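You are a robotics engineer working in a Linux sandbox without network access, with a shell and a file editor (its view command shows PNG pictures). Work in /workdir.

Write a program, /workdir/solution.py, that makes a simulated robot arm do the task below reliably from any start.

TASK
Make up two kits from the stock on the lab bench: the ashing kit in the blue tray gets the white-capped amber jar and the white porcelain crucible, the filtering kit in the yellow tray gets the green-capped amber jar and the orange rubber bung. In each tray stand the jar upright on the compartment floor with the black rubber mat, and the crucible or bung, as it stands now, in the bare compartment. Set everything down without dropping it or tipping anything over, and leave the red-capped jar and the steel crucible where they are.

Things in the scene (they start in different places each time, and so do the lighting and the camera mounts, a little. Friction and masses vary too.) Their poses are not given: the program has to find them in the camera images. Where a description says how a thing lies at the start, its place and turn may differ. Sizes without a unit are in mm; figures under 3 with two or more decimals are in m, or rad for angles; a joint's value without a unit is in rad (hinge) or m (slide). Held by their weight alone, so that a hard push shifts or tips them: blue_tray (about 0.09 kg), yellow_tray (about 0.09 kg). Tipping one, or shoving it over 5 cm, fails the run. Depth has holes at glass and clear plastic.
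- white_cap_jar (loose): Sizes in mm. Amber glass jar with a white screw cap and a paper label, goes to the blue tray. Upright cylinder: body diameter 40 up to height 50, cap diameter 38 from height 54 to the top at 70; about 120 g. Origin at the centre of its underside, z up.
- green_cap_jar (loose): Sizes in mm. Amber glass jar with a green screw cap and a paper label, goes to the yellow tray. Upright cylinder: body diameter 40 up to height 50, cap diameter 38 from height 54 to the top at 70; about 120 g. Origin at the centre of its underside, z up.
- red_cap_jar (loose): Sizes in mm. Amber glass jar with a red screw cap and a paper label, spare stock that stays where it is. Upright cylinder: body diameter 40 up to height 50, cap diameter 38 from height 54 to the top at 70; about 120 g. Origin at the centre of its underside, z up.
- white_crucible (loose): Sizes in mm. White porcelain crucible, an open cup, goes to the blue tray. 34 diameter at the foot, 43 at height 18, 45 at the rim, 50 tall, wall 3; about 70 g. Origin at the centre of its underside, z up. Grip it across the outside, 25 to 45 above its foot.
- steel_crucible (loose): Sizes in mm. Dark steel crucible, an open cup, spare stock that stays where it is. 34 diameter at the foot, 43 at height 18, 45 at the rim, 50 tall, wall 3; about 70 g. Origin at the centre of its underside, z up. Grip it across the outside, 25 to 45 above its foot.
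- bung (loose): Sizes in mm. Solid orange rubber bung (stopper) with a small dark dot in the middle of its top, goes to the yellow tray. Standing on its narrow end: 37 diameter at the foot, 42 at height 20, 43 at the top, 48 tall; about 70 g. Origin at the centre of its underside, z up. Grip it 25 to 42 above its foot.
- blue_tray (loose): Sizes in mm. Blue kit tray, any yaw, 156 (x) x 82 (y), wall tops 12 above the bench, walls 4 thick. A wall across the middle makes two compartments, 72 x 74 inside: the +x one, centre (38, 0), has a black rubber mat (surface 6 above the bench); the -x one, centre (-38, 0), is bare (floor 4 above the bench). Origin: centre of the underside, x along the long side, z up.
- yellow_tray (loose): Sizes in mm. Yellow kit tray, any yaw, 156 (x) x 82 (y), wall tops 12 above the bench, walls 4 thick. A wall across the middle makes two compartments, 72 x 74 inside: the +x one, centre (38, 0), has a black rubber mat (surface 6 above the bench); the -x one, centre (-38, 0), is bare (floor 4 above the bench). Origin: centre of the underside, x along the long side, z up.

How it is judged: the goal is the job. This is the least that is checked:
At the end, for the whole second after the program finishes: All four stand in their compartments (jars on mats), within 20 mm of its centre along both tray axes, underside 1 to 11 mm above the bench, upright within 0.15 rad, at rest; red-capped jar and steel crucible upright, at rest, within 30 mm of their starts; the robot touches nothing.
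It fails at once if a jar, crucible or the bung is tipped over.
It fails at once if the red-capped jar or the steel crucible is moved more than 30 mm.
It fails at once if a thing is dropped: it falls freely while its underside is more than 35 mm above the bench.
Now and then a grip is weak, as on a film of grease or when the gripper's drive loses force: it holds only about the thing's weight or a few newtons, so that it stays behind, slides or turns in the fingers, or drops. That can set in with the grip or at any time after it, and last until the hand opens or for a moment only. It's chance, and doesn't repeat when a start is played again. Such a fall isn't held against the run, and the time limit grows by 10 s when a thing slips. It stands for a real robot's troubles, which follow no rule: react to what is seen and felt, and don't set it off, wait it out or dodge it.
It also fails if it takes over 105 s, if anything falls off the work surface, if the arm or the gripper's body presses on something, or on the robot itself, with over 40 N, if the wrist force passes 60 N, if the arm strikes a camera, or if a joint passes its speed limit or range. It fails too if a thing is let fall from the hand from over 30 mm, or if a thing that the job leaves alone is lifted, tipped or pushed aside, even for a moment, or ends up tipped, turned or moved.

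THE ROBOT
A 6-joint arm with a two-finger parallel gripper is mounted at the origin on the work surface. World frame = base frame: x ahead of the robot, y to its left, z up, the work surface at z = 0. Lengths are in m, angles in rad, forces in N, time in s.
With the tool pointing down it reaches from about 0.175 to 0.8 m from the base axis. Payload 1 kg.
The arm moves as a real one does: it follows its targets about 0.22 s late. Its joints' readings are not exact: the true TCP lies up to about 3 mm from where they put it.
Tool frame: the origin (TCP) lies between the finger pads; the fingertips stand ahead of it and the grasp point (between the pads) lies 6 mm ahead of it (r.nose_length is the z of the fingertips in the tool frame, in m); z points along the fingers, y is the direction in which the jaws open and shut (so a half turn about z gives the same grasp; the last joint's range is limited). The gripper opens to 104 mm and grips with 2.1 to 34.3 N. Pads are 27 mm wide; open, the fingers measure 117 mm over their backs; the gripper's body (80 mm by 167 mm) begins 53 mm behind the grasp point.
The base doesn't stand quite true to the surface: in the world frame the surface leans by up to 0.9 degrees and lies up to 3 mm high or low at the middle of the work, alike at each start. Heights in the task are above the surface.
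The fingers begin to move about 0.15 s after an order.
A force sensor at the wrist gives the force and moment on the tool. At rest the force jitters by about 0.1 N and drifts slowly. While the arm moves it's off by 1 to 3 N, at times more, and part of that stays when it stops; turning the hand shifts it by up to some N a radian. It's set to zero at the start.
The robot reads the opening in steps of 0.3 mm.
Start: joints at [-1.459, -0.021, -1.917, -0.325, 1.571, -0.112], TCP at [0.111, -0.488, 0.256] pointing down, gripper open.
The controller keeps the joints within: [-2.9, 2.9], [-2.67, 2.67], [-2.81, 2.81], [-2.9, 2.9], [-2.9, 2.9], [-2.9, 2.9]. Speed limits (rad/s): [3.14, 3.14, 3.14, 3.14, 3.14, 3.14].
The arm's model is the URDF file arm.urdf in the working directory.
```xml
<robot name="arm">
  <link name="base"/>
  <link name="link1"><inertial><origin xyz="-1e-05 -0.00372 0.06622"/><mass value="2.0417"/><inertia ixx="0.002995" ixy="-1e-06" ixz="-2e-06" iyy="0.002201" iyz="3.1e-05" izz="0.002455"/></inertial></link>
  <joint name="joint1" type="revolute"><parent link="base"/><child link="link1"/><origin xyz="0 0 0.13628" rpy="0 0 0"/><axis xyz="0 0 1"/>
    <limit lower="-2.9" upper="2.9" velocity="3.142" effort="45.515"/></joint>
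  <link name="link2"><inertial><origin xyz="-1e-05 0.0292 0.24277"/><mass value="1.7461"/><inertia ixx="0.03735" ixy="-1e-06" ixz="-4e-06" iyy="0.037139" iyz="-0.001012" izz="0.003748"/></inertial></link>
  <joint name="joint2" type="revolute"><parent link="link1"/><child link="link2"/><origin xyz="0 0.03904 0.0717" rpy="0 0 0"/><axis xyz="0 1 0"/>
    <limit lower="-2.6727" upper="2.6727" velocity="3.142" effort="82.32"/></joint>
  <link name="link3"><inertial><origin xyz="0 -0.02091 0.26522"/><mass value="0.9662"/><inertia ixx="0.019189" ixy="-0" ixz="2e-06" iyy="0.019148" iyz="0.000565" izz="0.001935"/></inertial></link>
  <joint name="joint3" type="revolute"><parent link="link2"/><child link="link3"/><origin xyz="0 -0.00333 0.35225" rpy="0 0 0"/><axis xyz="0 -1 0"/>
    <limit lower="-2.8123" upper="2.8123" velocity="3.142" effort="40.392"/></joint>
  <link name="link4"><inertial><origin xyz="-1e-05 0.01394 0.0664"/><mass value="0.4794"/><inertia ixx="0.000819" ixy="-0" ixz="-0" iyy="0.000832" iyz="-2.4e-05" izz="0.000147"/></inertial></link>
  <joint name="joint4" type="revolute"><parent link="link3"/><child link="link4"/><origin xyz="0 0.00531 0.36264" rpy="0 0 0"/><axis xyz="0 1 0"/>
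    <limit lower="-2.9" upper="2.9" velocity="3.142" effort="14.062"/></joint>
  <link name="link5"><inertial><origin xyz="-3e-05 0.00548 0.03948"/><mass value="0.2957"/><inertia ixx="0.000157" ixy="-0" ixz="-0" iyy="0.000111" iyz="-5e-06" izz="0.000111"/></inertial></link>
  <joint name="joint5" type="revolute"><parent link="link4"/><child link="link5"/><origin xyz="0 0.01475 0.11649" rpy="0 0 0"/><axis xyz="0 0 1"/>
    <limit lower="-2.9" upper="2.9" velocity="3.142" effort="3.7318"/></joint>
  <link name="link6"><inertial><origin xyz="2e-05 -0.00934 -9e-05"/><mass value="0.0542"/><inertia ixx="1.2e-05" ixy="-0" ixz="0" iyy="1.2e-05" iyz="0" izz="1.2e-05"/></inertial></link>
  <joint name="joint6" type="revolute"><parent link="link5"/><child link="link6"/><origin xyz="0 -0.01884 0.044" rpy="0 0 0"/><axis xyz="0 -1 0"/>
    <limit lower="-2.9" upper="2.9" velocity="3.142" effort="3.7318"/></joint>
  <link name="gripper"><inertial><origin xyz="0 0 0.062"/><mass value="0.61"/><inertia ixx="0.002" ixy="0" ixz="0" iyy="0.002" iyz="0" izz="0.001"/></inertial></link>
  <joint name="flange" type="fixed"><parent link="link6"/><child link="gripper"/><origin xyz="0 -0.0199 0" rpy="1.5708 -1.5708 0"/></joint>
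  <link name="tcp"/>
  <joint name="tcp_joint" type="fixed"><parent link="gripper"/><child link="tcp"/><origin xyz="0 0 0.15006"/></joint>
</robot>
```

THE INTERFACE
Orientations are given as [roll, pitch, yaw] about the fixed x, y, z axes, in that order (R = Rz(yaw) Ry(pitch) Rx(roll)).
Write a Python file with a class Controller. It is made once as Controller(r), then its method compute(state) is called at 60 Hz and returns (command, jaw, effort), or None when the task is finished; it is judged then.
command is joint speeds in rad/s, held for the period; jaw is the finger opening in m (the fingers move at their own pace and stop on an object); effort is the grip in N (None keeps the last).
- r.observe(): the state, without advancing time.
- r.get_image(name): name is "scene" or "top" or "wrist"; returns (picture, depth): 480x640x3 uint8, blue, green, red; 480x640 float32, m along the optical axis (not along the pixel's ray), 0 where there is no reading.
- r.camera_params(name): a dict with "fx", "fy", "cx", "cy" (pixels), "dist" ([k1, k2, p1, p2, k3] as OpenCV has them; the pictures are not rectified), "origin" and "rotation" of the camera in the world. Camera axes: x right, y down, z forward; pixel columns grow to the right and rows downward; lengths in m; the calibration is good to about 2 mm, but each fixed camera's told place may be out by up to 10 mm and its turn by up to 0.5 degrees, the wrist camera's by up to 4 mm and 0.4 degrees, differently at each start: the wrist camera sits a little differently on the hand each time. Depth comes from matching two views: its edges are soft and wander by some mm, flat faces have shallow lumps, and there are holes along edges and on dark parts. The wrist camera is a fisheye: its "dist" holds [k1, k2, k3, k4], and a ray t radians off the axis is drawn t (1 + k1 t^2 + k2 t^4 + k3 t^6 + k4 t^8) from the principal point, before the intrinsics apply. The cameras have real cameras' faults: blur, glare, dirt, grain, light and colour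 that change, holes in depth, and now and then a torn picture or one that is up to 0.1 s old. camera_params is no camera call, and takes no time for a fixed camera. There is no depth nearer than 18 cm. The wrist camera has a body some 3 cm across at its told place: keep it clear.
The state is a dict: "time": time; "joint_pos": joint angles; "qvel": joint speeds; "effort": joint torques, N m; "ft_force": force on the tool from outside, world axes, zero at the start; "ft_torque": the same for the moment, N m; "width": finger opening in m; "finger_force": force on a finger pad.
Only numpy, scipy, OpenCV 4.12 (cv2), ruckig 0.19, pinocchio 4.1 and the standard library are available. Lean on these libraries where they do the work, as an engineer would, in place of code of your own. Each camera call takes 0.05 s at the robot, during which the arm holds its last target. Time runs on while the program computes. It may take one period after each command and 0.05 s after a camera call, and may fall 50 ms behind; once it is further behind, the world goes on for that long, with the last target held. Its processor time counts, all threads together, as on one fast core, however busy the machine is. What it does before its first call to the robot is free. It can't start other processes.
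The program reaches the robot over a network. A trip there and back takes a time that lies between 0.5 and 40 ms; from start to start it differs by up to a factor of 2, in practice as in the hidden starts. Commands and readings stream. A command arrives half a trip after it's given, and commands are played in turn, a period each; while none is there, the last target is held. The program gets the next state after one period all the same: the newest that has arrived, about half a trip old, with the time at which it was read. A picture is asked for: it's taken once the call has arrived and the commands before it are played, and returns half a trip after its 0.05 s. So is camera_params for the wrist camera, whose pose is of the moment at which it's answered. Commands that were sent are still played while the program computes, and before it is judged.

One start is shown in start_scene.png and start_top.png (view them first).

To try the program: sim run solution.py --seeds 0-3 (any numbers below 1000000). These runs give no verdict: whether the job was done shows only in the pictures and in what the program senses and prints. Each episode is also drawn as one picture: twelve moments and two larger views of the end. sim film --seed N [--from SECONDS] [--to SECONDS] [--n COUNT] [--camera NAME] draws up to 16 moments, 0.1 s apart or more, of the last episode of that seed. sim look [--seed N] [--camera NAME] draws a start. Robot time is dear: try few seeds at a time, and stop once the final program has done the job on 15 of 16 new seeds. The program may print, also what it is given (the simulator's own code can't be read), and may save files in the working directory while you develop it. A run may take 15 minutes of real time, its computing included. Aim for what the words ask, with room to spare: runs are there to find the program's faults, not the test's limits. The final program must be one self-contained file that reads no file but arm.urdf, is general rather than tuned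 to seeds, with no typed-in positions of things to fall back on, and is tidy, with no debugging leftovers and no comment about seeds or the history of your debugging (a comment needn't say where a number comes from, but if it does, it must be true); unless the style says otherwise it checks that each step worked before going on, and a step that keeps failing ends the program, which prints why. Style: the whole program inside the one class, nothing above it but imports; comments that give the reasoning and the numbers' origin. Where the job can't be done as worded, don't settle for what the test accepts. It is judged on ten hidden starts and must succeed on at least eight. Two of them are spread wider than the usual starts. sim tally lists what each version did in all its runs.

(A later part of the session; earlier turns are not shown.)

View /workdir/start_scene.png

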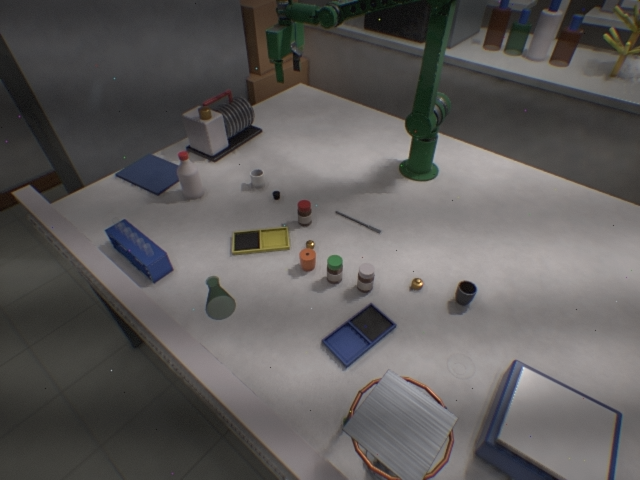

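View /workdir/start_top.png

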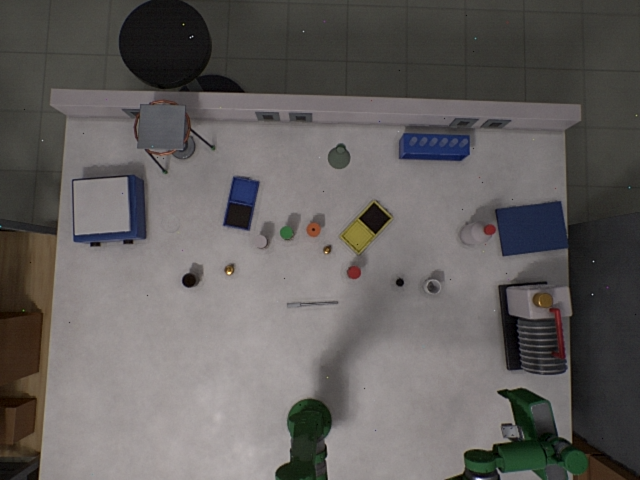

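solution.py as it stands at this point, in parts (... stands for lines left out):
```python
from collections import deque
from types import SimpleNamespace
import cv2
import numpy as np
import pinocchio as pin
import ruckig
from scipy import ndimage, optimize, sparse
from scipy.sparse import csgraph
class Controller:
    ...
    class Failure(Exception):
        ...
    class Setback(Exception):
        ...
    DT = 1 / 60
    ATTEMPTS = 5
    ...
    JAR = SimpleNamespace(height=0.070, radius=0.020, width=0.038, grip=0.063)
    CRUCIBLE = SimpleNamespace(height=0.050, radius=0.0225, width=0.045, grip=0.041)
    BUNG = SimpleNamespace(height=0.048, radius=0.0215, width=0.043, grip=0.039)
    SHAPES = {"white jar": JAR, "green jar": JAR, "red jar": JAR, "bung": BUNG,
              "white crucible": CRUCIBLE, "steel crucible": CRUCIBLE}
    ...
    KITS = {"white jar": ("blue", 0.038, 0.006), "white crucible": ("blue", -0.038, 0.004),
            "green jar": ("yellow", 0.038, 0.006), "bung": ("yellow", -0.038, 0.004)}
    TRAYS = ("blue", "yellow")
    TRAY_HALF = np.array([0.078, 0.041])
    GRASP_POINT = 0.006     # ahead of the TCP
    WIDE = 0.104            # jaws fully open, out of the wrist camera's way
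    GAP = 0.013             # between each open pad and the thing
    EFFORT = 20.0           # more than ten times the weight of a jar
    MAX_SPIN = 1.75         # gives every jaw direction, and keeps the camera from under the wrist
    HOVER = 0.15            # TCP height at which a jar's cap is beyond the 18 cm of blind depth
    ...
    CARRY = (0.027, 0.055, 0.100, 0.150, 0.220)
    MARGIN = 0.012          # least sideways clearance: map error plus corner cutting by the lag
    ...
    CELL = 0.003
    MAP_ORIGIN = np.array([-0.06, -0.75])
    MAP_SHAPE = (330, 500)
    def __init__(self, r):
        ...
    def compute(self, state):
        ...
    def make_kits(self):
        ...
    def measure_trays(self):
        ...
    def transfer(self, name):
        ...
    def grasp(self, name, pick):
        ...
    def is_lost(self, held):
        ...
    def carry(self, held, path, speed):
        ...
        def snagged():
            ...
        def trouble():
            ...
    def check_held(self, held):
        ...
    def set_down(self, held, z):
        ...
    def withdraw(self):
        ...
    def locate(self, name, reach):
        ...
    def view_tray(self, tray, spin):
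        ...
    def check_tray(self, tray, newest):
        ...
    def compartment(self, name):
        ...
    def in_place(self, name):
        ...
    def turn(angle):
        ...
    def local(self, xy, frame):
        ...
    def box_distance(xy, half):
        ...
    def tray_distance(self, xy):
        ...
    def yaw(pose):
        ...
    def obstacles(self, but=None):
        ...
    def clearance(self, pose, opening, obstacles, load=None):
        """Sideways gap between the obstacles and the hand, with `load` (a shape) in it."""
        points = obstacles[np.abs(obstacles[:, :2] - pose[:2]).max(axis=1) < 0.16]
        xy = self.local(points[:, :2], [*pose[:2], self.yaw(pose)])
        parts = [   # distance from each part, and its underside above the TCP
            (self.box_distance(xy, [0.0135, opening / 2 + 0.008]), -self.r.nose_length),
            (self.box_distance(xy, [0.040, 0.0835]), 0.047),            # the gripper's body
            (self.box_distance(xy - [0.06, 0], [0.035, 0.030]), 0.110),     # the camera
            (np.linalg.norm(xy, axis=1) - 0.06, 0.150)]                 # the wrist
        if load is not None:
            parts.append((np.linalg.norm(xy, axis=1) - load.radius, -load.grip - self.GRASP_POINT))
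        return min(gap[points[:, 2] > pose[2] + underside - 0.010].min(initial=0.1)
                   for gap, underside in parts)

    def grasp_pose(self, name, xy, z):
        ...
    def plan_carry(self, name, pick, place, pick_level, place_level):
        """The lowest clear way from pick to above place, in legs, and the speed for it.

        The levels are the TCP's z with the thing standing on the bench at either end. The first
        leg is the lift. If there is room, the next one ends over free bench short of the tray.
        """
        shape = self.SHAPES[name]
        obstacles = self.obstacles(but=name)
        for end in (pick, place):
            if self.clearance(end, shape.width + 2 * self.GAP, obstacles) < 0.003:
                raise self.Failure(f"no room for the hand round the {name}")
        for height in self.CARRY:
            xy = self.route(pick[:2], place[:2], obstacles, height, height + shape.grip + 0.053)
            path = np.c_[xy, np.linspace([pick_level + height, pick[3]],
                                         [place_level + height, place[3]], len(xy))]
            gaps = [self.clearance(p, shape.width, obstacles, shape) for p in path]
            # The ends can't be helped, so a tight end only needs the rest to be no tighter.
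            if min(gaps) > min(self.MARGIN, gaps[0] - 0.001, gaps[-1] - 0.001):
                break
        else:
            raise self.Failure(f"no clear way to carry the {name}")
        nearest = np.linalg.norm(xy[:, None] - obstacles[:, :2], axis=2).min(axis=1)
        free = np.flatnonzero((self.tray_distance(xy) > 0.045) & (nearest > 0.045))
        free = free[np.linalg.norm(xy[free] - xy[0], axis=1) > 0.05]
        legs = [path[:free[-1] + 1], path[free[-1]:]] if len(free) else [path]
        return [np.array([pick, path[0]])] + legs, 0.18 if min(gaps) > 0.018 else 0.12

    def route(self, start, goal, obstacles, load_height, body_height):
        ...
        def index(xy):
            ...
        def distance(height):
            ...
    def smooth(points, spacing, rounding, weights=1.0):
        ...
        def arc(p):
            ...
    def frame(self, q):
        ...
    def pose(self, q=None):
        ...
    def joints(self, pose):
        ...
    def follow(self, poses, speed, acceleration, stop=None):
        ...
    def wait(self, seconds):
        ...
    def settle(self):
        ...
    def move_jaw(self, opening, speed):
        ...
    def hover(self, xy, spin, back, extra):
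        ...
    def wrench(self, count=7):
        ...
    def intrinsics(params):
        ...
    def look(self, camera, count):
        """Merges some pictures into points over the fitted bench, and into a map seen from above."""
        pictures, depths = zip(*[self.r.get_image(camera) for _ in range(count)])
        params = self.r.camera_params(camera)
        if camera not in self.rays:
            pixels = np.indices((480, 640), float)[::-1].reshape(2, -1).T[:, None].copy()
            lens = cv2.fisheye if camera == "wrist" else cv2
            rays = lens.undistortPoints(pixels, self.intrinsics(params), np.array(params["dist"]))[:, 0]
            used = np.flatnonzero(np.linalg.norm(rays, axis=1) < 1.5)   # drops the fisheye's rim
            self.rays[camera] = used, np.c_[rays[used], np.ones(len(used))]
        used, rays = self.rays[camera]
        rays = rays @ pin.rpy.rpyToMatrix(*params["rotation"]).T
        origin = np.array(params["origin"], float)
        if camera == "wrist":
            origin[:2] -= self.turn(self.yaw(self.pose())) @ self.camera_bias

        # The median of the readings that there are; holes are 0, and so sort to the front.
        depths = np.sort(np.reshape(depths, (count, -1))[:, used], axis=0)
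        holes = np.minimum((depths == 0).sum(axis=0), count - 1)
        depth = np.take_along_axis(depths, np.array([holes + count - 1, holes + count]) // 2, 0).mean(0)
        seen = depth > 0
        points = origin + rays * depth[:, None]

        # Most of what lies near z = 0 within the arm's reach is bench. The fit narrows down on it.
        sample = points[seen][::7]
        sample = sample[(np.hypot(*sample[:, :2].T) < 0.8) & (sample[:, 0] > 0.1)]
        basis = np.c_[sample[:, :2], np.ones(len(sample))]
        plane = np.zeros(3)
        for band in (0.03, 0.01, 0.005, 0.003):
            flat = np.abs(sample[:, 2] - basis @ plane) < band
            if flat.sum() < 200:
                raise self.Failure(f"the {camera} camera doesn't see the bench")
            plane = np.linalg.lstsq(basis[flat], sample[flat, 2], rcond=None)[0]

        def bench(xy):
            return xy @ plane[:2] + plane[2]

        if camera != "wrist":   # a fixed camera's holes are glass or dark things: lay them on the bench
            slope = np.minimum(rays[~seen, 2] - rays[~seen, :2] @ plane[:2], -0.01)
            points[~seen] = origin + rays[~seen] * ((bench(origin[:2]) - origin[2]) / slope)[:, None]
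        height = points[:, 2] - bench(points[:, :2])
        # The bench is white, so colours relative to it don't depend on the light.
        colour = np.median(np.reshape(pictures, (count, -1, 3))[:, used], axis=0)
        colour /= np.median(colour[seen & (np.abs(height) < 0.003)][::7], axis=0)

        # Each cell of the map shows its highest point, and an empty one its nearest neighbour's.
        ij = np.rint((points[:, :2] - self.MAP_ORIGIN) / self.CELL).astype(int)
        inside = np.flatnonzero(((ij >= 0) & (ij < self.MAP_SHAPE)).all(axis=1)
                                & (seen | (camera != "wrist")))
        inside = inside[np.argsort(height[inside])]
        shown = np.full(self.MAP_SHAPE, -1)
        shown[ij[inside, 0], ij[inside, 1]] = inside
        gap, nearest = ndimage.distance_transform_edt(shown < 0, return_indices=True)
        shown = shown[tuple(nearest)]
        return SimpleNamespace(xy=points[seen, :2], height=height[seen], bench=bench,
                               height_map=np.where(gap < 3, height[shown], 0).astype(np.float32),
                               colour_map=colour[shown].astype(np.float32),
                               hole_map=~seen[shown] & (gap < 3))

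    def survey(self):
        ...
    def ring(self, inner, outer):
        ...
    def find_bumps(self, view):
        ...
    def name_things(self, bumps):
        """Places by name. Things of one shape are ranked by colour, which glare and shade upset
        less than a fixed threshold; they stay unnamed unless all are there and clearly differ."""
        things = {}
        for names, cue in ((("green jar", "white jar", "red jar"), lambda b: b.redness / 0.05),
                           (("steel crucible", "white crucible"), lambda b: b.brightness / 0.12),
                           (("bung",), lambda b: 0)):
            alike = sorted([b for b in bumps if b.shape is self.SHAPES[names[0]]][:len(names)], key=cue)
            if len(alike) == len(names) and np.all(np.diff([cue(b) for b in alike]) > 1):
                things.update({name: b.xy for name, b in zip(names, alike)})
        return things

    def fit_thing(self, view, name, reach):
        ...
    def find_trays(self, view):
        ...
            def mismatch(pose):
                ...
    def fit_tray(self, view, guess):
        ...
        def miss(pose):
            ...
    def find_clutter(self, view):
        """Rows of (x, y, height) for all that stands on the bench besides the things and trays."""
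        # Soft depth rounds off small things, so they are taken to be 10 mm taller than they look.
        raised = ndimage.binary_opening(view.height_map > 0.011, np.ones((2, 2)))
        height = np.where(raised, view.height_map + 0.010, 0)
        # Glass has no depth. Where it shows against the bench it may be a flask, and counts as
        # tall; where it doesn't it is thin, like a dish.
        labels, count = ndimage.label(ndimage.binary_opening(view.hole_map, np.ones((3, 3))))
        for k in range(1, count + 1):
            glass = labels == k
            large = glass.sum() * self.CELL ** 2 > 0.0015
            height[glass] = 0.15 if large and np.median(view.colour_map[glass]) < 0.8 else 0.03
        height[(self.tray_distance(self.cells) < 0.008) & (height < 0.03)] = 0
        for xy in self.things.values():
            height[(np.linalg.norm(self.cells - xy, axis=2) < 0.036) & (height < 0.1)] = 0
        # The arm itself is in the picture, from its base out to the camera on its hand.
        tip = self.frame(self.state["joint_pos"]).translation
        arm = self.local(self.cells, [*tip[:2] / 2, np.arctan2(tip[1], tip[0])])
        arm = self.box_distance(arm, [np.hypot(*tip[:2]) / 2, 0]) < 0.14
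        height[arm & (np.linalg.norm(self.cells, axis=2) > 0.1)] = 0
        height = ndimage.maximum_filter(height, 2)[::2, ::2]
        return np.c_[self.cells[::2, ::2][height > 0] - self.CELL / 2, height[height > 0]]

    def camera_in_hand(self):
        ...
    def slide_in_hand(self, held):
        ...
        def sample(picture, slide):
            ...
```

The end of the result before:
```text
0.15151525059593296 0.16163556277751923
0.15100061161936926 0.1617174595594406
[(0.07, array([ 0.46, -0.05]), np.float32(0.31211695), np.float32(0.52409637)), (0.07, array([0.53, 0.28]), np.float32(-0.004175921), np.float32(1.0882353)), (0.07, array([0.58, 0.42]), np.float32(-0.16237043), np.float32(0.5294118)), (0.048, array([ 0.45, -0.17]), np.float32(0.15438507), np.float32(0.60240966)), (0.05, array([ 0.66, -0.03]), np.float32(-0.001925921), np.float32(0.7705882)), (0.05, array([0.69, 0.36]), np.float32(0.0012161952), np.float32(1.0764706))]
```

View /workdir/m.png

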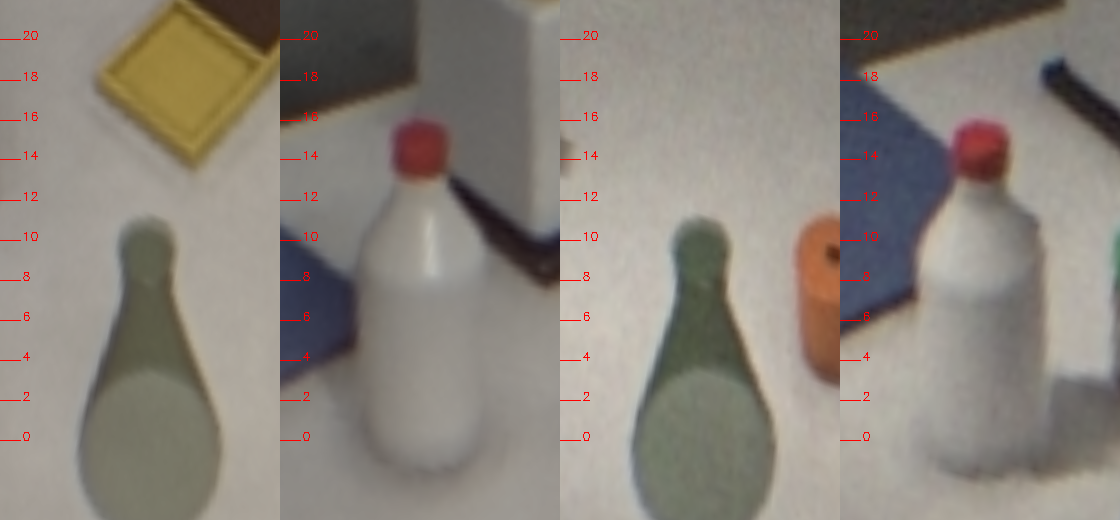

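```bash
cd /workdir; cat > ed.py <<'E'
s=open('solution.py').read()
def between(a,b,new):
    global s
    i=s.index(a); j=s.index(b,i); s=s[:i]+new+s[j:]
def rep(a,b):
    global s
    assert s.count(a)==1,a; s=s.replace(a,b)
def save(): open('solution.py','w').write(s)
E
cat > ed2.py <<'E'
from ed import *
between("        # Glass has no depth.","        # The arm itself",'''        # Glass has no depth. Where a large piece shows against the bench it is taken for a conical
        # flask (the one here is about 100 mm tall); the rest is small or thin, like a dish.
        labels, count = ndimage.label(ndimage.binary_opening(view.hole_map, np.ones((3, 3))))
        cone = np.minimum(0.02 + 4 * self.CELL * ndimage.distance_transform_edt(labels), 0.12)
        for k in range(1, count + 1):
            glass = labels == k
            large = glass.sum() * self.CELL ** 2 > 0.0015
            height[glass] = cone[glass] if large and np.median(view.colour_map[glass]) < 0.8 else 0.03
        height[(self.tray_distance(self.cells) < 0.008) & (height < 0.03)] = 0
        # A thing's soft edge trails off behind it, over the bench that it hides from the camera.
        for name, xy in self.things.items():
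            hidden = (xy - view.origin[:2]) * self.SHAPES[name].height / view.origin[2]
            for spot, radius in ((xy, 0.034), (xy + hidden, 0.027)):
                height[(np.linalg.norm(self.cells - spot, axis=2) < radius) & (height < 0.09)] = 0
''')
rep("bench=bench,\n","bench=bench, origin=origin,\n")
rep("(self.box_distance(xy - [0.06, 0], [0.035, 0.030]), 0.110),     # the camera","(self.box_distance(xy - [0.066, -0.012], [0.028, 0.020]), 0.110),   # the camera")
rep("obstacles) < 0.003:","obstacles) < 0:")
rep("b.redness / 0.05","b.redness / 0.035")
rep("0.18 if min(gaps) > 0.018 else 0.12","0.13 if min(gaps[6:-6], default=1) < 0.016 else 0.18")
save()
E
python3 ed2.py; OMP_NUM_THREADS=1 python3 off.py | grep -E "FAIL|white jar"
cat > mkdev.py <<'E'
import sys
open('dev.py','w').write(open('solution.py').read()+'''

import pickle, time
Base=Controller
class Controller(Base):
    class Rec:
        def __init__(s,r): s.r=r; s.pics=[]; s.nose_length=r.nose_length; s.observe=r.observe
        def get_image(s,n): a=s.r.get_image(n); s.pics.append((n,a,s.c.state['time'])); return a
        def camera_params(s,n): p=s.r.camera_params(n); s.pics.append((n+'_p',p,s.c.state['time'])); return p
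    def __init__(s,r):
        s.log=[]; s.marks=[]; rec=s.Rec(r); rec.c=s; Base.__init__(s,rec)
    def say(s,*a): print('%.1f'%s.state['time'],*a)
    def compute(s,st):
        try: out=Base.compute(s,st)
        except Exception:
            import traceback; print(traceback.format_exc()); out=None
        if s.q is not None: s.log.append((st,s.q.copy(),s.jaw))
        if out is None:
            s.say('bias',(s.camera_bias*1e3).round(1),{n:((s.local(s.things[n],s.trays[k[0]])-[k[1],0])*1e3).round(1).tolist() for n,k in s.KITS.items()})
            pickle.dump((s.log,s.marks,s.r.pics),open('/workdir/d/r_%.2f.pk'%st['time'],'wb')); print('r_%.2f'%st['time'])
        return out
    def fit_thing(s,v,n,reach):
        f=Base.fit_thing(s,v,n,reach); s.say(' see',n,f and ((f[0]-s.things[n])*1e3).round(1),f and round(f[1],4)); return f
    def fit_tray(s,v,g):
        f=Base.fit_tray(s,v,g); s.say(' tray',f if f is None else ((f-g)*1e3).round(1)); return f
    def slide_in_hand(s,h):
        f=Base.slide_in_hand(s,h); s.say(' slide',f,'w',s.state['width']); return f
    def plan_carry(s,n,a,b,*k):
        legs,sp=Base.plan_carry(s,n,a,b,*k); s.say('plan',n,a.round(3),b.round(3),'h %.3f'%(legs[1][0,2]-k[0]),[len(l) for l in legs],sp); return legs,sp
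    def set_down(s,h,z):
        s.marks.append((s.state['time'],'down')); yield from Base.set_down(s,h,z); s.say(' down dz %.1f'%(1e3*(s.pose()[2]-z)))
    def carry(s,*a):
        s.marks.append((s.state['time'],'carry')); yield from Base.carry(s,*a)
    def grasp(s,*a):
        s.marks.append((s.state['time'],'grasp')); yield from Base.grasp(s,*a)
'''+(open(sys.argv[1]).read() if len(sys.argv)>1 else ''))
E
python3 mkdev.py; sim run dev.py --seeds 1-2
```

```text
    [('white jar', 0.027, 0.18, 0.065, 0.2), ('white crucible', 0.027, 0.18, 0.031, 0.16), ('green jar', 0.027, 0.18, 0.053, 0.12), ('bung', 0.027, 0.18, 0.062, 0.14)]
    [('white jar', 0.027, 0.18, 0.058, 0.3), ('white crucible', 0.027, 0.18, 0.058, 0.15), ('green jar', 0.027, 0.18, 0.068, 0.08), ('bung', 0.027, 0.18, 0.062, 0.08)]
    [('white jar', 0.027, 0.18, 0.082, 0.14), ('white crucible', 0.027, 0.18, 0.032, 0.17), ('green jar', 0.027, 0.18, 0.1, 0.49), ('bung', 0.027, 0.18, 0.034, 0.09)]
    [('white jar', 0.027, 0.18, 0.049, 0.14), ('white crucible', 0.027, 0.18, 0.06, 0.08), ('green jar', 0.027, 0.18, 0.1, 0.09), ('bung', 0.027, 0.18, 0.042, 0.14)]
    [('white jar', 0.027, 0.18, 0.046, 0.09), ('white crucible', 0.027, 0.18, 0.04, 0.1), ('green jar', 0.027, 0.18, 0.1, 0.12), ('bung', 0.027, 0.18, 0.032, 0.08)]
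    [('white jar', 0.027, 0.18, 0.1, 0.14), ('white crucible', 0.027, 0.18, 0.072, 0.09), ('green jar', 0.027, 0.18, 0.038, 0.08), ('bung', 0.027, 0.18, 0.049, 0.17)]
    [('white jar', 0.027, 0.18, 0.04, 0.12), ('white crucible', 0.027, 0.18, 0.055, 0.1), ('green jar', 0.027, 0.18, 0.085, 0.16), ('bung', 0.027, 0.18, 0.069, 0.1)]
    [('white jar', 0.027, 0.18, 0.1, 0.07), ('white crucible', 0.027, 0.18, 0.055, 0.12), ('green jar', 0.027, 0.18, 0.1, 0.09), ('bung', 0.027, 0.18, 0.031, 0.1)]
    [('white jar', 0.027, 0.18, 0.055, 0.1), ('white crucible', 0.027, 0.18, 0.03, 0.09), ('green jar', 0.027, 0.18, 0.085, 0.07), ('bung', 0.027, 0.18, 0.054, 0.11)]
    [('white jar', 0.027, 0.18, 0.039, 0.09), ('white crucible', 0.027, 0.18, 0.032, 0.14), ('green jar', 0.027, 0.18, 0.1, 0.07), ('bung', 0.027, 0.18, 0.023, 0.18)]
    [('white jar', 0.027, 0.18, 0.034, 0.07), ('white crucible', 0.027, 0.18, 0.031, 0.12), ('green jar', 0.027, 0.18, 0.075, 0.14), ('bung', 0.027, 0.18, 0.084, 0.12)]
    [('white jar', 0.027, 0.18, 0.03, 0.1), ('white crucible', 0.027, 0.18, 0.034, 0.1), ('green jar', 0.027, 0.18, 0.091, 0.1), ('bung', 0.027, 0.18, 0.053, 0.17)]
    [('white jar', 0.027, 0.18, 0.046, 0.09), ('white crucible', 0.027, 0.18, 0.081, 0.12), ('green jar', 0.027, 0.18, 0.024, 0.49), ('bung', 0.027, 0.18, 0.024, 0.11)]
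    [('white jar', 0.027, 0.18, 0.092, 0.22), ('white crucible', 0.027, 0.18, 0.091, 0.08), ('green jar', 0.027, 0.18, 0.061, 0.1), ('bung', 0.027, 0.18, 0.045, 0.11)]
seed 1: stopped at 59.91 s: the program stopped with an error, or used up its computing time (59.91 s, 2.43 s of it while the program computed)
  peaks (forces smoothed over 0.04 s; joint_speed as a share of its limit): {'wrist_N': 8.59, 'joint_speed': 0.71}
  printed:
    Traceback (most recent call last):
      File "/workdir/dev.py", line 803, in compute
        pickle.dump((s.log,s.marks,s.r.pics),open('/workdir/d/r_%.2f.pk'%st['time'],'wb')); print('r_%.2f'%st['time'])
        ~~~~~~~~~~~^^^^^^^^^^^^^^^^^^^^^^^^^^^^^^^^^^^^^^^^^^^^^^^^^^^^^^^^^^^^^^^^^^^^^^^
    OSError: [Errno 27] File too large
    3.8  tray [  3.  -17.9   6.9]
    6.7  tray [ 9.4  2.2 -3.8]
    8.9  tray [  6.2 -12.4   5.2]
    10.8  see white crucible [-6.8 -3.7] 0.05
    10.8 plan white crucible [ 0.556  0.071  0.05  -0.875] [ 0.669 -0.147  0.052  0.   ] h 0.027 [2, 39, 25] 0.18
    15.4  slide 0.0 w 0.044114
    17.0  slide 0.001 w 0.044114
    20.8  down dz -0.2
    22.8  tray [-0.4  0.1 -0.2]
    22.8  see white crucible [-2.   0.8] 0.0539
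    24.2  see green jar [-2.4 -0.1] 0.07
    24.2 plan green jar [ 0.522 -0.039  0.072  0.   ] [0.707 0.144 0.077 0.   ] h 0.027 [2, 49, 23] 0.18
    27.2  slide 0.0 w 0.037538
    28.9  slide 0.002 w 0.037264
    32.3  down dz 2.7
    34.2  tray [1.  0.1 0.4]
    34.2  see green jar [-0.1 -0.4] 0.0759
    35.9  see white jar [ 1.5 -0.7] 0.07
    35.9 plan white jar [0.532 0.409 0.074 0.   ] [ 0.597 -0.123  0.076  0.   ] h 0.027 [2, 101, 21] 0.18
    39.0  slide 0.0 w 0.037538
    42.2  slide 0.002 w 0.037538
    45.6  down dz 0.4
    47.2  tray [ 1.  -0.4  4.6]
    47.2  see white jar [-0.2  0.6] 0.0758
    47.2  see white crucible [ 1.3 -0.5] 0.0537
    48.9  see bung [-1.8  1.2] 0.048
    48.9 plan bung [ 0.406 -0.167  0.048  0.   ] [ 0.644  0.185  0.051 -0.375] h 0.027 [2, 74, 19] 0.18
    52.0  slide 0.0 w 0.042196
    54.5  slide 0.0 w 0.042196
    58.0  down dz 0.3
    59.8  tray [-0.   0.1 -6.6]
    59.8  see green jar [ 0.1 -0.4] 0.0758
    59.8  see bung [-0.5 -0.7] 0.0518
    Both kits are made up and checked at 59.8 s.
    59.8 bias [-2.   4.4] {'white jar': [-0.2, -1.6], 'white crucible': [-0.4, 0.9], 'green jar': [0.1, 0.1], 'bung': [0.8, -0.0]}
seed 2: stopped at 61.38 s: the program stopped with an error, or used up its computing time (61.38 s, 2.51 s of it while the program computed)
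  peaks (forces smoothed over 0.04 s; joint_speed as a share of its limit): {'wrist_N': 9.53, 'joint_speed': 0.71}
  printed:
    Traceback (most recent call last):
      File "/workdir/dev.py", line 803, in compute
        pickle.dump((s.log,s.marks,s.r.pics),open('/workdir/d/r_%.2f.pk'%st['time'],'wb')); print('r_%.2f'%st['time'])
        ~~~~~~~~~~~^^^^^^^^^^^^^^^^^^^^^^^^^^^^^^^^^^^^^^^^^^^^^^^^^^^^^^^^^^^^^^^^^^^^^^^
    OSError: [Errno 27] File too large
    3.7  tray [-9.4 -6.6  5.2]
    6.6  tray [ 2.7  5.4 -6. ]
    8.9  tray [ -8.9  -3.  -10.8]
    10.4  see white crucible [-2.9 -0.1] 0.05
    10.4 plan white crucible [0.502 0.067 0.049 0.   ] [0.658 0.204 0.052 0.   ] h 0.027 [2, 44] 0.18
    13.4  slide 0.0 w 0.044662
    17.6  down dz -0.2
    19.6  tray [-0.1 -0.3  2.2]
    19.6  see white crucible [-1.8 -0.6] 0.0539
    21.0  see green jar [-3.3 -2.5] 0.07
    21.0 plan green jar [0.638 0.039 0.07  0.   ] [ 0.603 -0.29   0.075  0.   ] h 0.027 [2, 50, 21] 0.18
    24.0 s, green jar: slipped out of the fingers
    26.2  see green jar [-0.9  0.2] 0.07
    26.9  see green jar [0.2 0.2] 0.07
    26.9 plan green jar [0.637 0.038 0.07  0.   ] [ 0.603 -0.29   0.075  0.   ] h 0.027 [2, 50, 21] 0.18
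    29.9  slide 0.0 w 0.037538
    31.7  slide 0.004 w 0.037538
    35.1  down dz 0.2
    36.9  tray [ 0.5 -0.   6.6]
    36.9  see green jar [-0.1  0.6] 0.0758
    38.4  see bung [-3.3  1.3] 0.048
    38.4 plan bung [ 0.517 -0.205  0.046  0.   ] [ 0.675 -0.264  0.049  0.25 ] h 0.027 [2, 15, 28] 0.18
    41.4  slide 0.0 w 0.041922
    42.3  slide 0.0 w 0.041922
    46.0  down dz -0.3
    48.1  tray [-0.2 -0.2  0.6]
    48.1  see green jar [-0.5  0.1] 0.0758
    48.1  see bung [-0.3  0. ] 0.0519
    49.6  see white jar [-3.5  3.3] 0.07
    49.6 plan white jar [ 0.464 -0.392  0.07   0.   ] [0.594 0.163 0.076 0.   ] h 0.027 [2, 107, 22] 0.18
    52.8  slide 0.0 w 0.037538
    56.1  slide 0.0 w 0.037538
    59.6  down dz 0.4
    61.3  tray [1.2 0.3 0.1]
    61.3  see white jar [-0.3  0. ] 0.0759
    61.3  see white crucible [1.5 0.5] 0.0539
    Both kits are made up and checked at 61.3 s.
    61.3 bias [-3.   0.2] {'white jar': [0.3, 0.5], 'white crucible': [0.2, 0.3], 'green jar': [-0.9, -0.8], 'bung': [-1.0, 0.5]}
seed 1 drawn, picture: /workdir/pics/film_17_1.png
seed 2 drawn, picture: /workdir/pics/film_17_2.png
2 run
```

View /workdir/pics/film_17_2.png

```bash
cd /workdir; rm d/r_*; wc -l solution.py; sed -i "s|s.pics.append((n,a,s.c.state\['time'\])); return a|s.pics.append((n,(cv2.imencode('.jpg',a[0],[1,93])[1],(a[1]*2e4).clip(0,65535).astype(np.uint16)[:340] if n=='wrist' else None),s.c.state['time'])); return a|" mkdev.py; python3 mkdev.py; sim film --seed 2 --from 22.6 --to 24.6 --n 12 --camera wrist; sim run dev.py --seeds 13,14,10,12
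```

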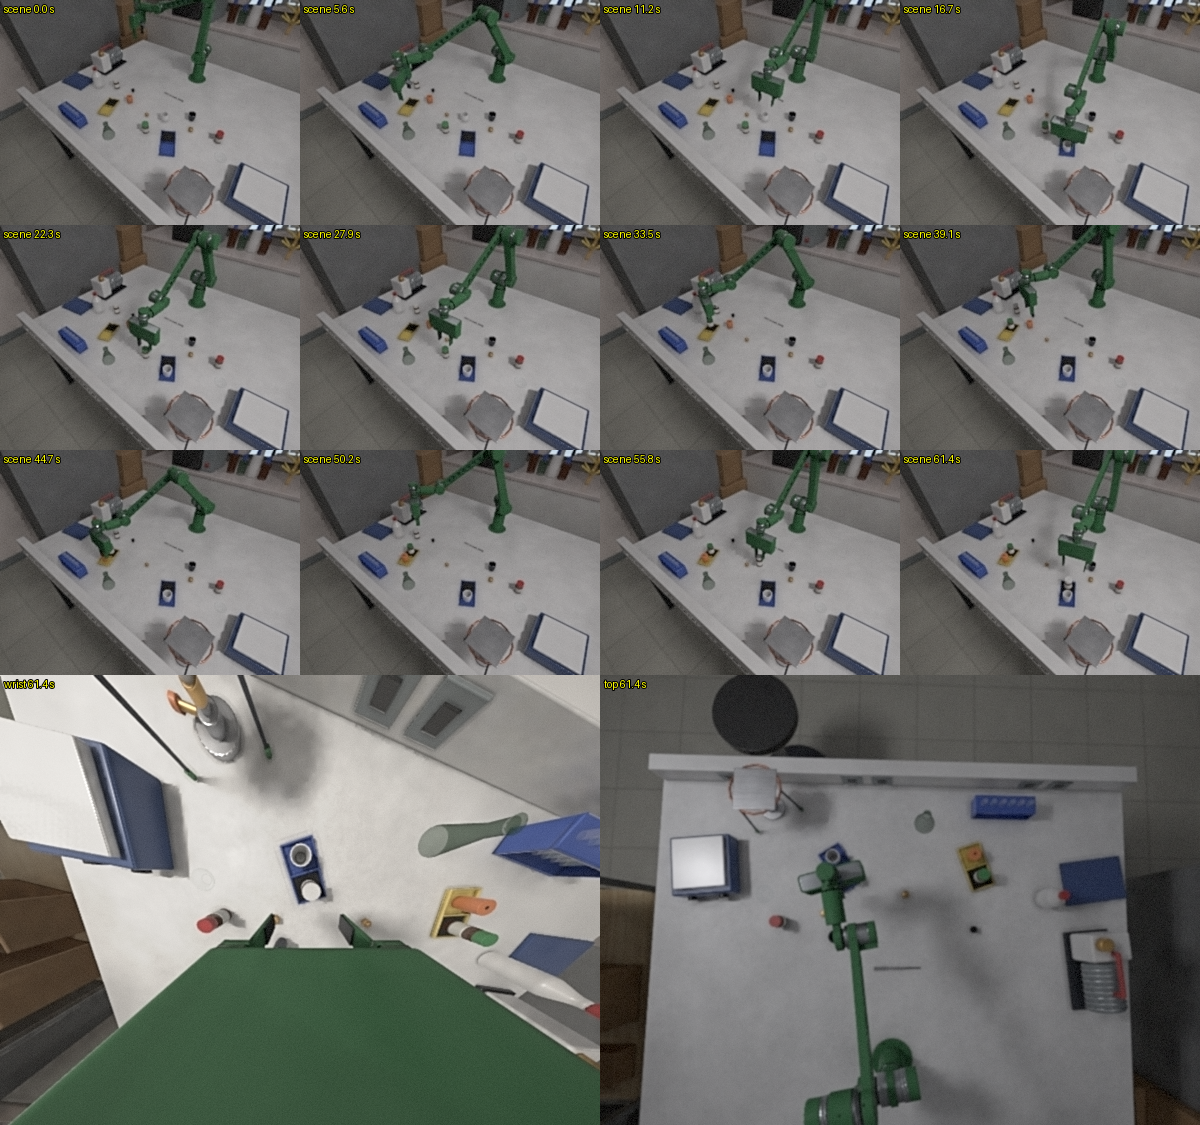

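```text
783 solution.py
picture: /workdir/pics/part_0_2.png
seed 13: ran (60.16 s, 2.63 s of it while the program computed)
  peaks (forces smoothed over 0.04 s; joint_speed as a share of its limit): {'wrist_N': 10.21, 'joint_speed': 0.7}
  printed:
    3.6  tray [-8.5 -5.1 -3.8]
    6.4  tray [-2.3  0.7  0.5]
    8.6  tray [ -6.   -7.2 -16.7]
    10.1  see white crucible [-5.2 -2.1] 0.05
    10.1 plan white crucible [ 0.667 -0.023  0.048  0.   ] [ 0.538 -0.239  0.053  0.   ] h 0.027 [2, 36, 20] 0.18
    13.1  slide 0.0 w 0.044388
    14.5  slide 0.0 w 0.044388
    18.0  down dz 0.3
    19.8  tray [-0.   0.4 -1.3]
    19.8  see white crucible [-1.2  1.3] 0.0542
    21.2  see bung [-4.2  0.2] 0.0481
    21.2 plan bung [ 0.453 -0.17   0.048  0.   ] [0.737 0.145 0.051 0.   ] h 0.027 [2, 69, 24] 0.18
    24.3  slide 0.0 w 0.042196
    26.7  slide 0.0 w 0.042196
    30.3  down dz -0.4
    32.4  tray [-0.2 -0.2 -1.2]
    32.4  see bung [ 0.7 -0.4] 0.052
    34.2  see white jar [-1.4 -8. ] 0.0702
    34.2 plan white jar [0.535 0.277 0.073 0.   ] [ 0.543 -0.315  0.077 -0.5  ] h 0.027 [2, 116, 32] 0.18
    37.2  slide 0.0 w 0.037538
    40.9  slide 0.002 w 0.037538
    44.5  down dz 0.3
    46.4  tray [ 0.8 -0.8 10.3]
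    46.4  see white jar [ 1.5 -0.2] 0.0762
    46.4  see white crucible [ 0.5 -0.8] 0.0543
    49.0  see green jar [-0.5 -6.4] 0.0702
    49.0 plan green jar [0.588 0.414 0.073 0.   ] [0.66  0.144 0.077 0.   ] h 0.027 [2, 43, 19] 0.18
    51.9  slide 0.0 w 0.037538
    53.5  slide 0.001 w 0.037538
    56.9  down dz 0.2
    58.5  tray [-0.2  0.   2. ]
    58.5  see green jar [-0.3 -0.1] 0.0762
    58.5  see bung [-0.6  0.2] 0.0521
    Both kits are made up and checked at 58.5 s.
    58.5 bias [ 0.2 -1.2] {'white jar': [-0.9, 1.9], 'white crucible': [0.5, 0.2], 'green jar': [0.4, -0.9], 'bung': [-1.5, -0.0]}
    r_58.54
seed 14: ran (74.96 s, 3.35 s of it while the program computed)
  peaks (forces smoothed over 0.04 s; joint_speed as a share of its limit): {'wrist_N': 9.26, 'joint_speed': 0.71}
  printed:
    3.6  tray [ -0.2 -12.6  -8.3]
    6.6  tray [ 3.2  2.4 -0.8]
    9.0  tray [  5.6 -13.  -27.6]
    10.4  see white crucible [-3.4  0.1] 0.05
    10.4 plan white crucible [0.51  0.094 0.049 0.   ] [ 0.575 -0.33   0.052  0.   ] h 0.027 [2, 69, 46] 0.18
    13.4  slide 0.02 w 0.039182
    13.7 s, white crucible: slipped out of the fingers
    15.8  see white crucible [ 0.6 -0.4] 0.05
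    16.5  see white crucible [0.3 0.1] 0.05
    16.5 plan white crucible [0.51  0.094 0.049 0.   ] [ 0.575 -0.33   0.052  0.   ] h 0.027 [2, 69, 46] 0.18
    19.7  slide 0.0 w 0.043292
    22.0  slide 0.003 w 0.043292
    26.2  down dz -0.5
    28.2  tray [-0.3  0.4 -1.6]
    28.2  see white crucible [-2.3  1.6] 0.0538
    30.0  see green jar [-6.9  6.5] 0.0702
    30.0 plan green jar [ 0.513 -0.465  0.07   0.5  ] [0.624 0.241 0.077 0.   ] h 0.027 [2, 151, 45] 0.18
    33.4 s, green jar: slipped out of the fingers
    35.5  see green jar [-0.7 -0.1] 0.0701
    36.6  see green jar [0.4 0.2] 0.0702
    36.6 plan green jar [ 0.513 -0.465  0.07   0.5  ] [0.624 0.241 0.077 0.   ] h 0.027 [2, 151, 45] 0.18
    39.9  slide 0.0 w 0.037538
    44.5  slide 0.002 w 0.037538
    48.5  down dz 0.4
    50.5  tray [ 1.3  0.2 -5.5]
    50.5  see green jar [ 0.  -1.1] 0.0762
    52.1  see white jar [-2.6  1.5] 0.0702
    52.1 plan white jar [ 0.557 -0.005  0.071  0.   ] [ 0.526 -0.27   0.076  0.   ] h 0.027 [2, 40, 22] 0.18
    55.0  slide 0.0 w 0.037538
    56.5  slide 0.0 w 0.037538
    59.9  down dz 0.6
    61.6  tray [ 1.3 -0.2  3.6]
    61.6  see white jar [ 0.  -0.1] 0.0762
    61.6  see white crucible [ 1.2 -0.4] 0.0537
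    63.3  see bung [-6.7  1. ] 0.0481
    63.3 plan bung [ 0.701 -0.085  0.045  0.125] [0.608 0.167 0.051 0.5  ] h 0.027 [2, 48, 19] 0.18
    66.3  slide 0.0 w 0.041922
    68.1  slide 0.0 w 0.041922
    71.6  down dz -0.0
    73.4  tray [-0.5  0.4  2. ]
    73.4  see green jar [-0.1  0.7] 0.0762
    73.4  see bung [-1.5 -1.3] 0.052
    Both kits are made up and checked at 73.4 s.
    73.4 bias [-1.8  0.8] {'white jar': [-0.8, 0.6], 'white crucible': [-0.1, 0.3], 'green jar': [-0.3, -0.6], 'bung': [-0.7, -1.1]}
    r_73.36
seed 10: ran (67.45 s, 2.66 s of it while the program computed)
  peaks (forces smoothed over 0.04 s; joint_speed as a share of its limit): {'wrist_N': 9.8, 'joint_speed': 0.71}
  printed:
    4.0  tray [-5.3 -3.9  1.9]
    6.9  tray [ 9.7  3.2 -0.3]
    9.3  tray [ 0.1 -2.  -1.3]
    11.0  see bung [-1.1 -6.2] 0.048
    11.0 plan bung [ 0.495  0.469  0.047 -0.5  ] [ 0.713 -0.192  0.046  0.   ] h 0.027 [2, 159, 36] 0.18
    14.2  slide 0.0 w 0.042196
    19.0  slide 0.001 w 0.042196
    23.0  down dz -0.6
    25.0  tray [-0.1  0.3  2.6]
    25.0  see bung [-0.6  0.3] 0.0521
    26.5  see white jar [-1.3 -0.4] 0.0701
    26.5 plan white jar [ 0.529 -0.075  0.068  0.   ] [0.556 0.232 0.075 0.   ] h 0.027 [2, 55, 22] 0.18
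    29.4  slide 0.0 w 0.037538
    31.3  slide 0.0 w 0.037538
    34.8  down dz 0.3
    36.4  tray [ 1.1  0.2 -3.4]
    36.4  see white jar [-0.8 -0.2] 0.0762
    38.1  see green jar [0.9 0.8] 0.0701
    38.1 plan green jar [ 0.605 -0.018  0.067  0.   ] [ 0.672 -0.128  0.072 -0.25 ] h 0.027 [2, 29] 0.18
    41.0  slide 0.015 w 0.033701999999999996
    41.4 s, green jar: slipped out of the fingers
    43.5  see green jar [-2.  -0.4] 0.0701
    44.2  see green jar [ 0.1 -0.1] 0.0701
    44.2 plan green jar [ 0.603 -0.019  0.067  0.   ] [ 0.672 -0.128  0.072 -0.25 ] h 0.027 [2, 29] 0.18
    47.1  slide 0.0 w 0.037538
    50.8  down dz 0.5
    52.5  tray [ 1.2 -0.  -0.9]
    52.5  see green jar [-0.2  0.1] 0.0761
    52.5  see bung [ 1.2 -0.4] 0.0521
    54.1  see white crucible [-4.   6.8] 0.05
    54.1 plan white crucible [ 0.497 -0.175  0.046 -0.625] [0.602 0.293 0.051 0.   ] h 0.027 [2, 93, 22] 0.18
    57.2  slide 0.0 w 0.044388
    60.2  slide 0.002 w 0.044388
    63.8  down dz -0.0
    65.8  tray [-0.  -0.1  0.1]
    65.8  see white jar [0.6 0.1] 0.0762
    65.8  see white crucible [-1.2 -1.2] 0.054
    Both kits are made up and checked at 65.8 s.
    65.8 bias [-2.7  4.4] {'white jar': [-0.1, -0.1], 'white crucible': [0.4, 0.3], 'green jar': [-0.1, 0.1], 'bung': [-1.0, -1.0]}
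    r_65.83
seed 12: ran (76.49 s, 2.49 s of it while the program computed)
  peaks (forces smoothed over 0.04 s; joint_speed as a share of its limit): {'wrist_N': 8.87, 'joint_speed': 0.71}
  printed:
    3.8  tray [-1.3 -6.2 -4.4]
    6.5  tray [ 3.3 -2.5 -0.1]
    8.6  tray [ 1.6 -6.9 11.1]
    10.3  see white crucible [-2.1 -6.7] 0.05
    10.3 plan white crucible [0.409 0.209 0.053 0.125] [ 0.682 -0.099  0.053  0.   ] h 0.027 [2, 157, 50] 0.18
    13.7  slide 0.0 w 0.044662
    18.4  slide 0.0 w 0.043566
    22.6  down dz 2.7
    24.6  tray [-0.1  0.7 -2.8]
    24.6  see white crucible [0.7 0.4] 0.0539
    25.8  see white jar [-3.3 -3.4] 0.0701
    25.8 plan white jar [ 0.588 -0.084  0.072  0.125] [ 0.648 -0.166  0.077  0.875] h 0.027 [2, 26] 0.18
    28.7  slide 0.001 w 0.037538
    32.6  down dz 0.3
    34.3  tray [ 1.1 -0.9 -1.8]
    34.3  see white jar [-0.1  0.7] 0.076
    34.3  see white crucible [ 0.9 -1. ] 0.0539
    36.0  see bung [-4.6 -0.4] 0.048
    36.0 plan bung [ 0.518 -0.128  0.049  0.   ] [0.703 0.163 0.052 0.   ] h 0.027 [2, 89, 22] 0.18
    39.0 s, bung: slipped out of the fingers
    41.2  see bung [ 0.7 -0.2] 0.048
    41.9  see bung [0.2 0.1] 0.048
    41.9 plan bung [ 0.518 -0.127  0.049  0.   ] [0.703 0.163 0.052 0.   ] h 0.027 [2, 89, 22] 0.18
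    45.0  slide 0.001 w 0.041922
    47.8  slide 0.02 w 0.041922
    49.6  down dz -6.0
    49.6 s, bung: slid 20 mm in the fingers; set down again
    51.3  see bung [-2.2 -2.2] 0.048
    52.1  see bung [ 0.2 -0.1] 0.048
    52.1 plan bung [0.617 0.205 0.049 0.   ] [0.703 0.163 0.052 0.   ] h 0.027 [2, 23] 0.18
    55.1  slide 0.0 w 0.042196
    58.7  down dz -0.2
    60.7  tray [-0.8 -0.4  3.9]
    60.7  see bung [-0.  -0.2] 0.0519
    63.1  see green jar [-2.3  0.5] 0.07
    63.1 plan green jar [ 0.407 -0.402  0.073  0.   ] [0.645 0.113 0.078 0.   ] h 0.027 [2, 123, 25] 0.18
    66.0  slide 0.0 w 0.037538
    69.8  slide 0.002 w 0.037538
    73.2  down dz 0.4
    74.9  tray [1.4 0.4 4.3]
    74.9  see green jar [-0.3 -0.8] 0.076
    74.9  see bung [1.4 0.7] 0.052
    Both kits are made up and checked at 74.9 s.
    74.9 bias [0.9 1.9] {'white jar': [-1.0, -0.5], 'white crucible': [0.1, -0.9], 'green jar': [1.3, 0.9], 'bung': [-2.1, 1.4]}
    r_74.89
seed 10 drawn, picture: /workdir/pics/film_21_10.png
seed 12 drawn, picture: /workdir/pics/film_21_12.png
seed 13 drawn, picture: /workdir/pics/film_21_13.png
seed 14 drawn, picture: /workdir/pics/film_21_14.png
4 run
```

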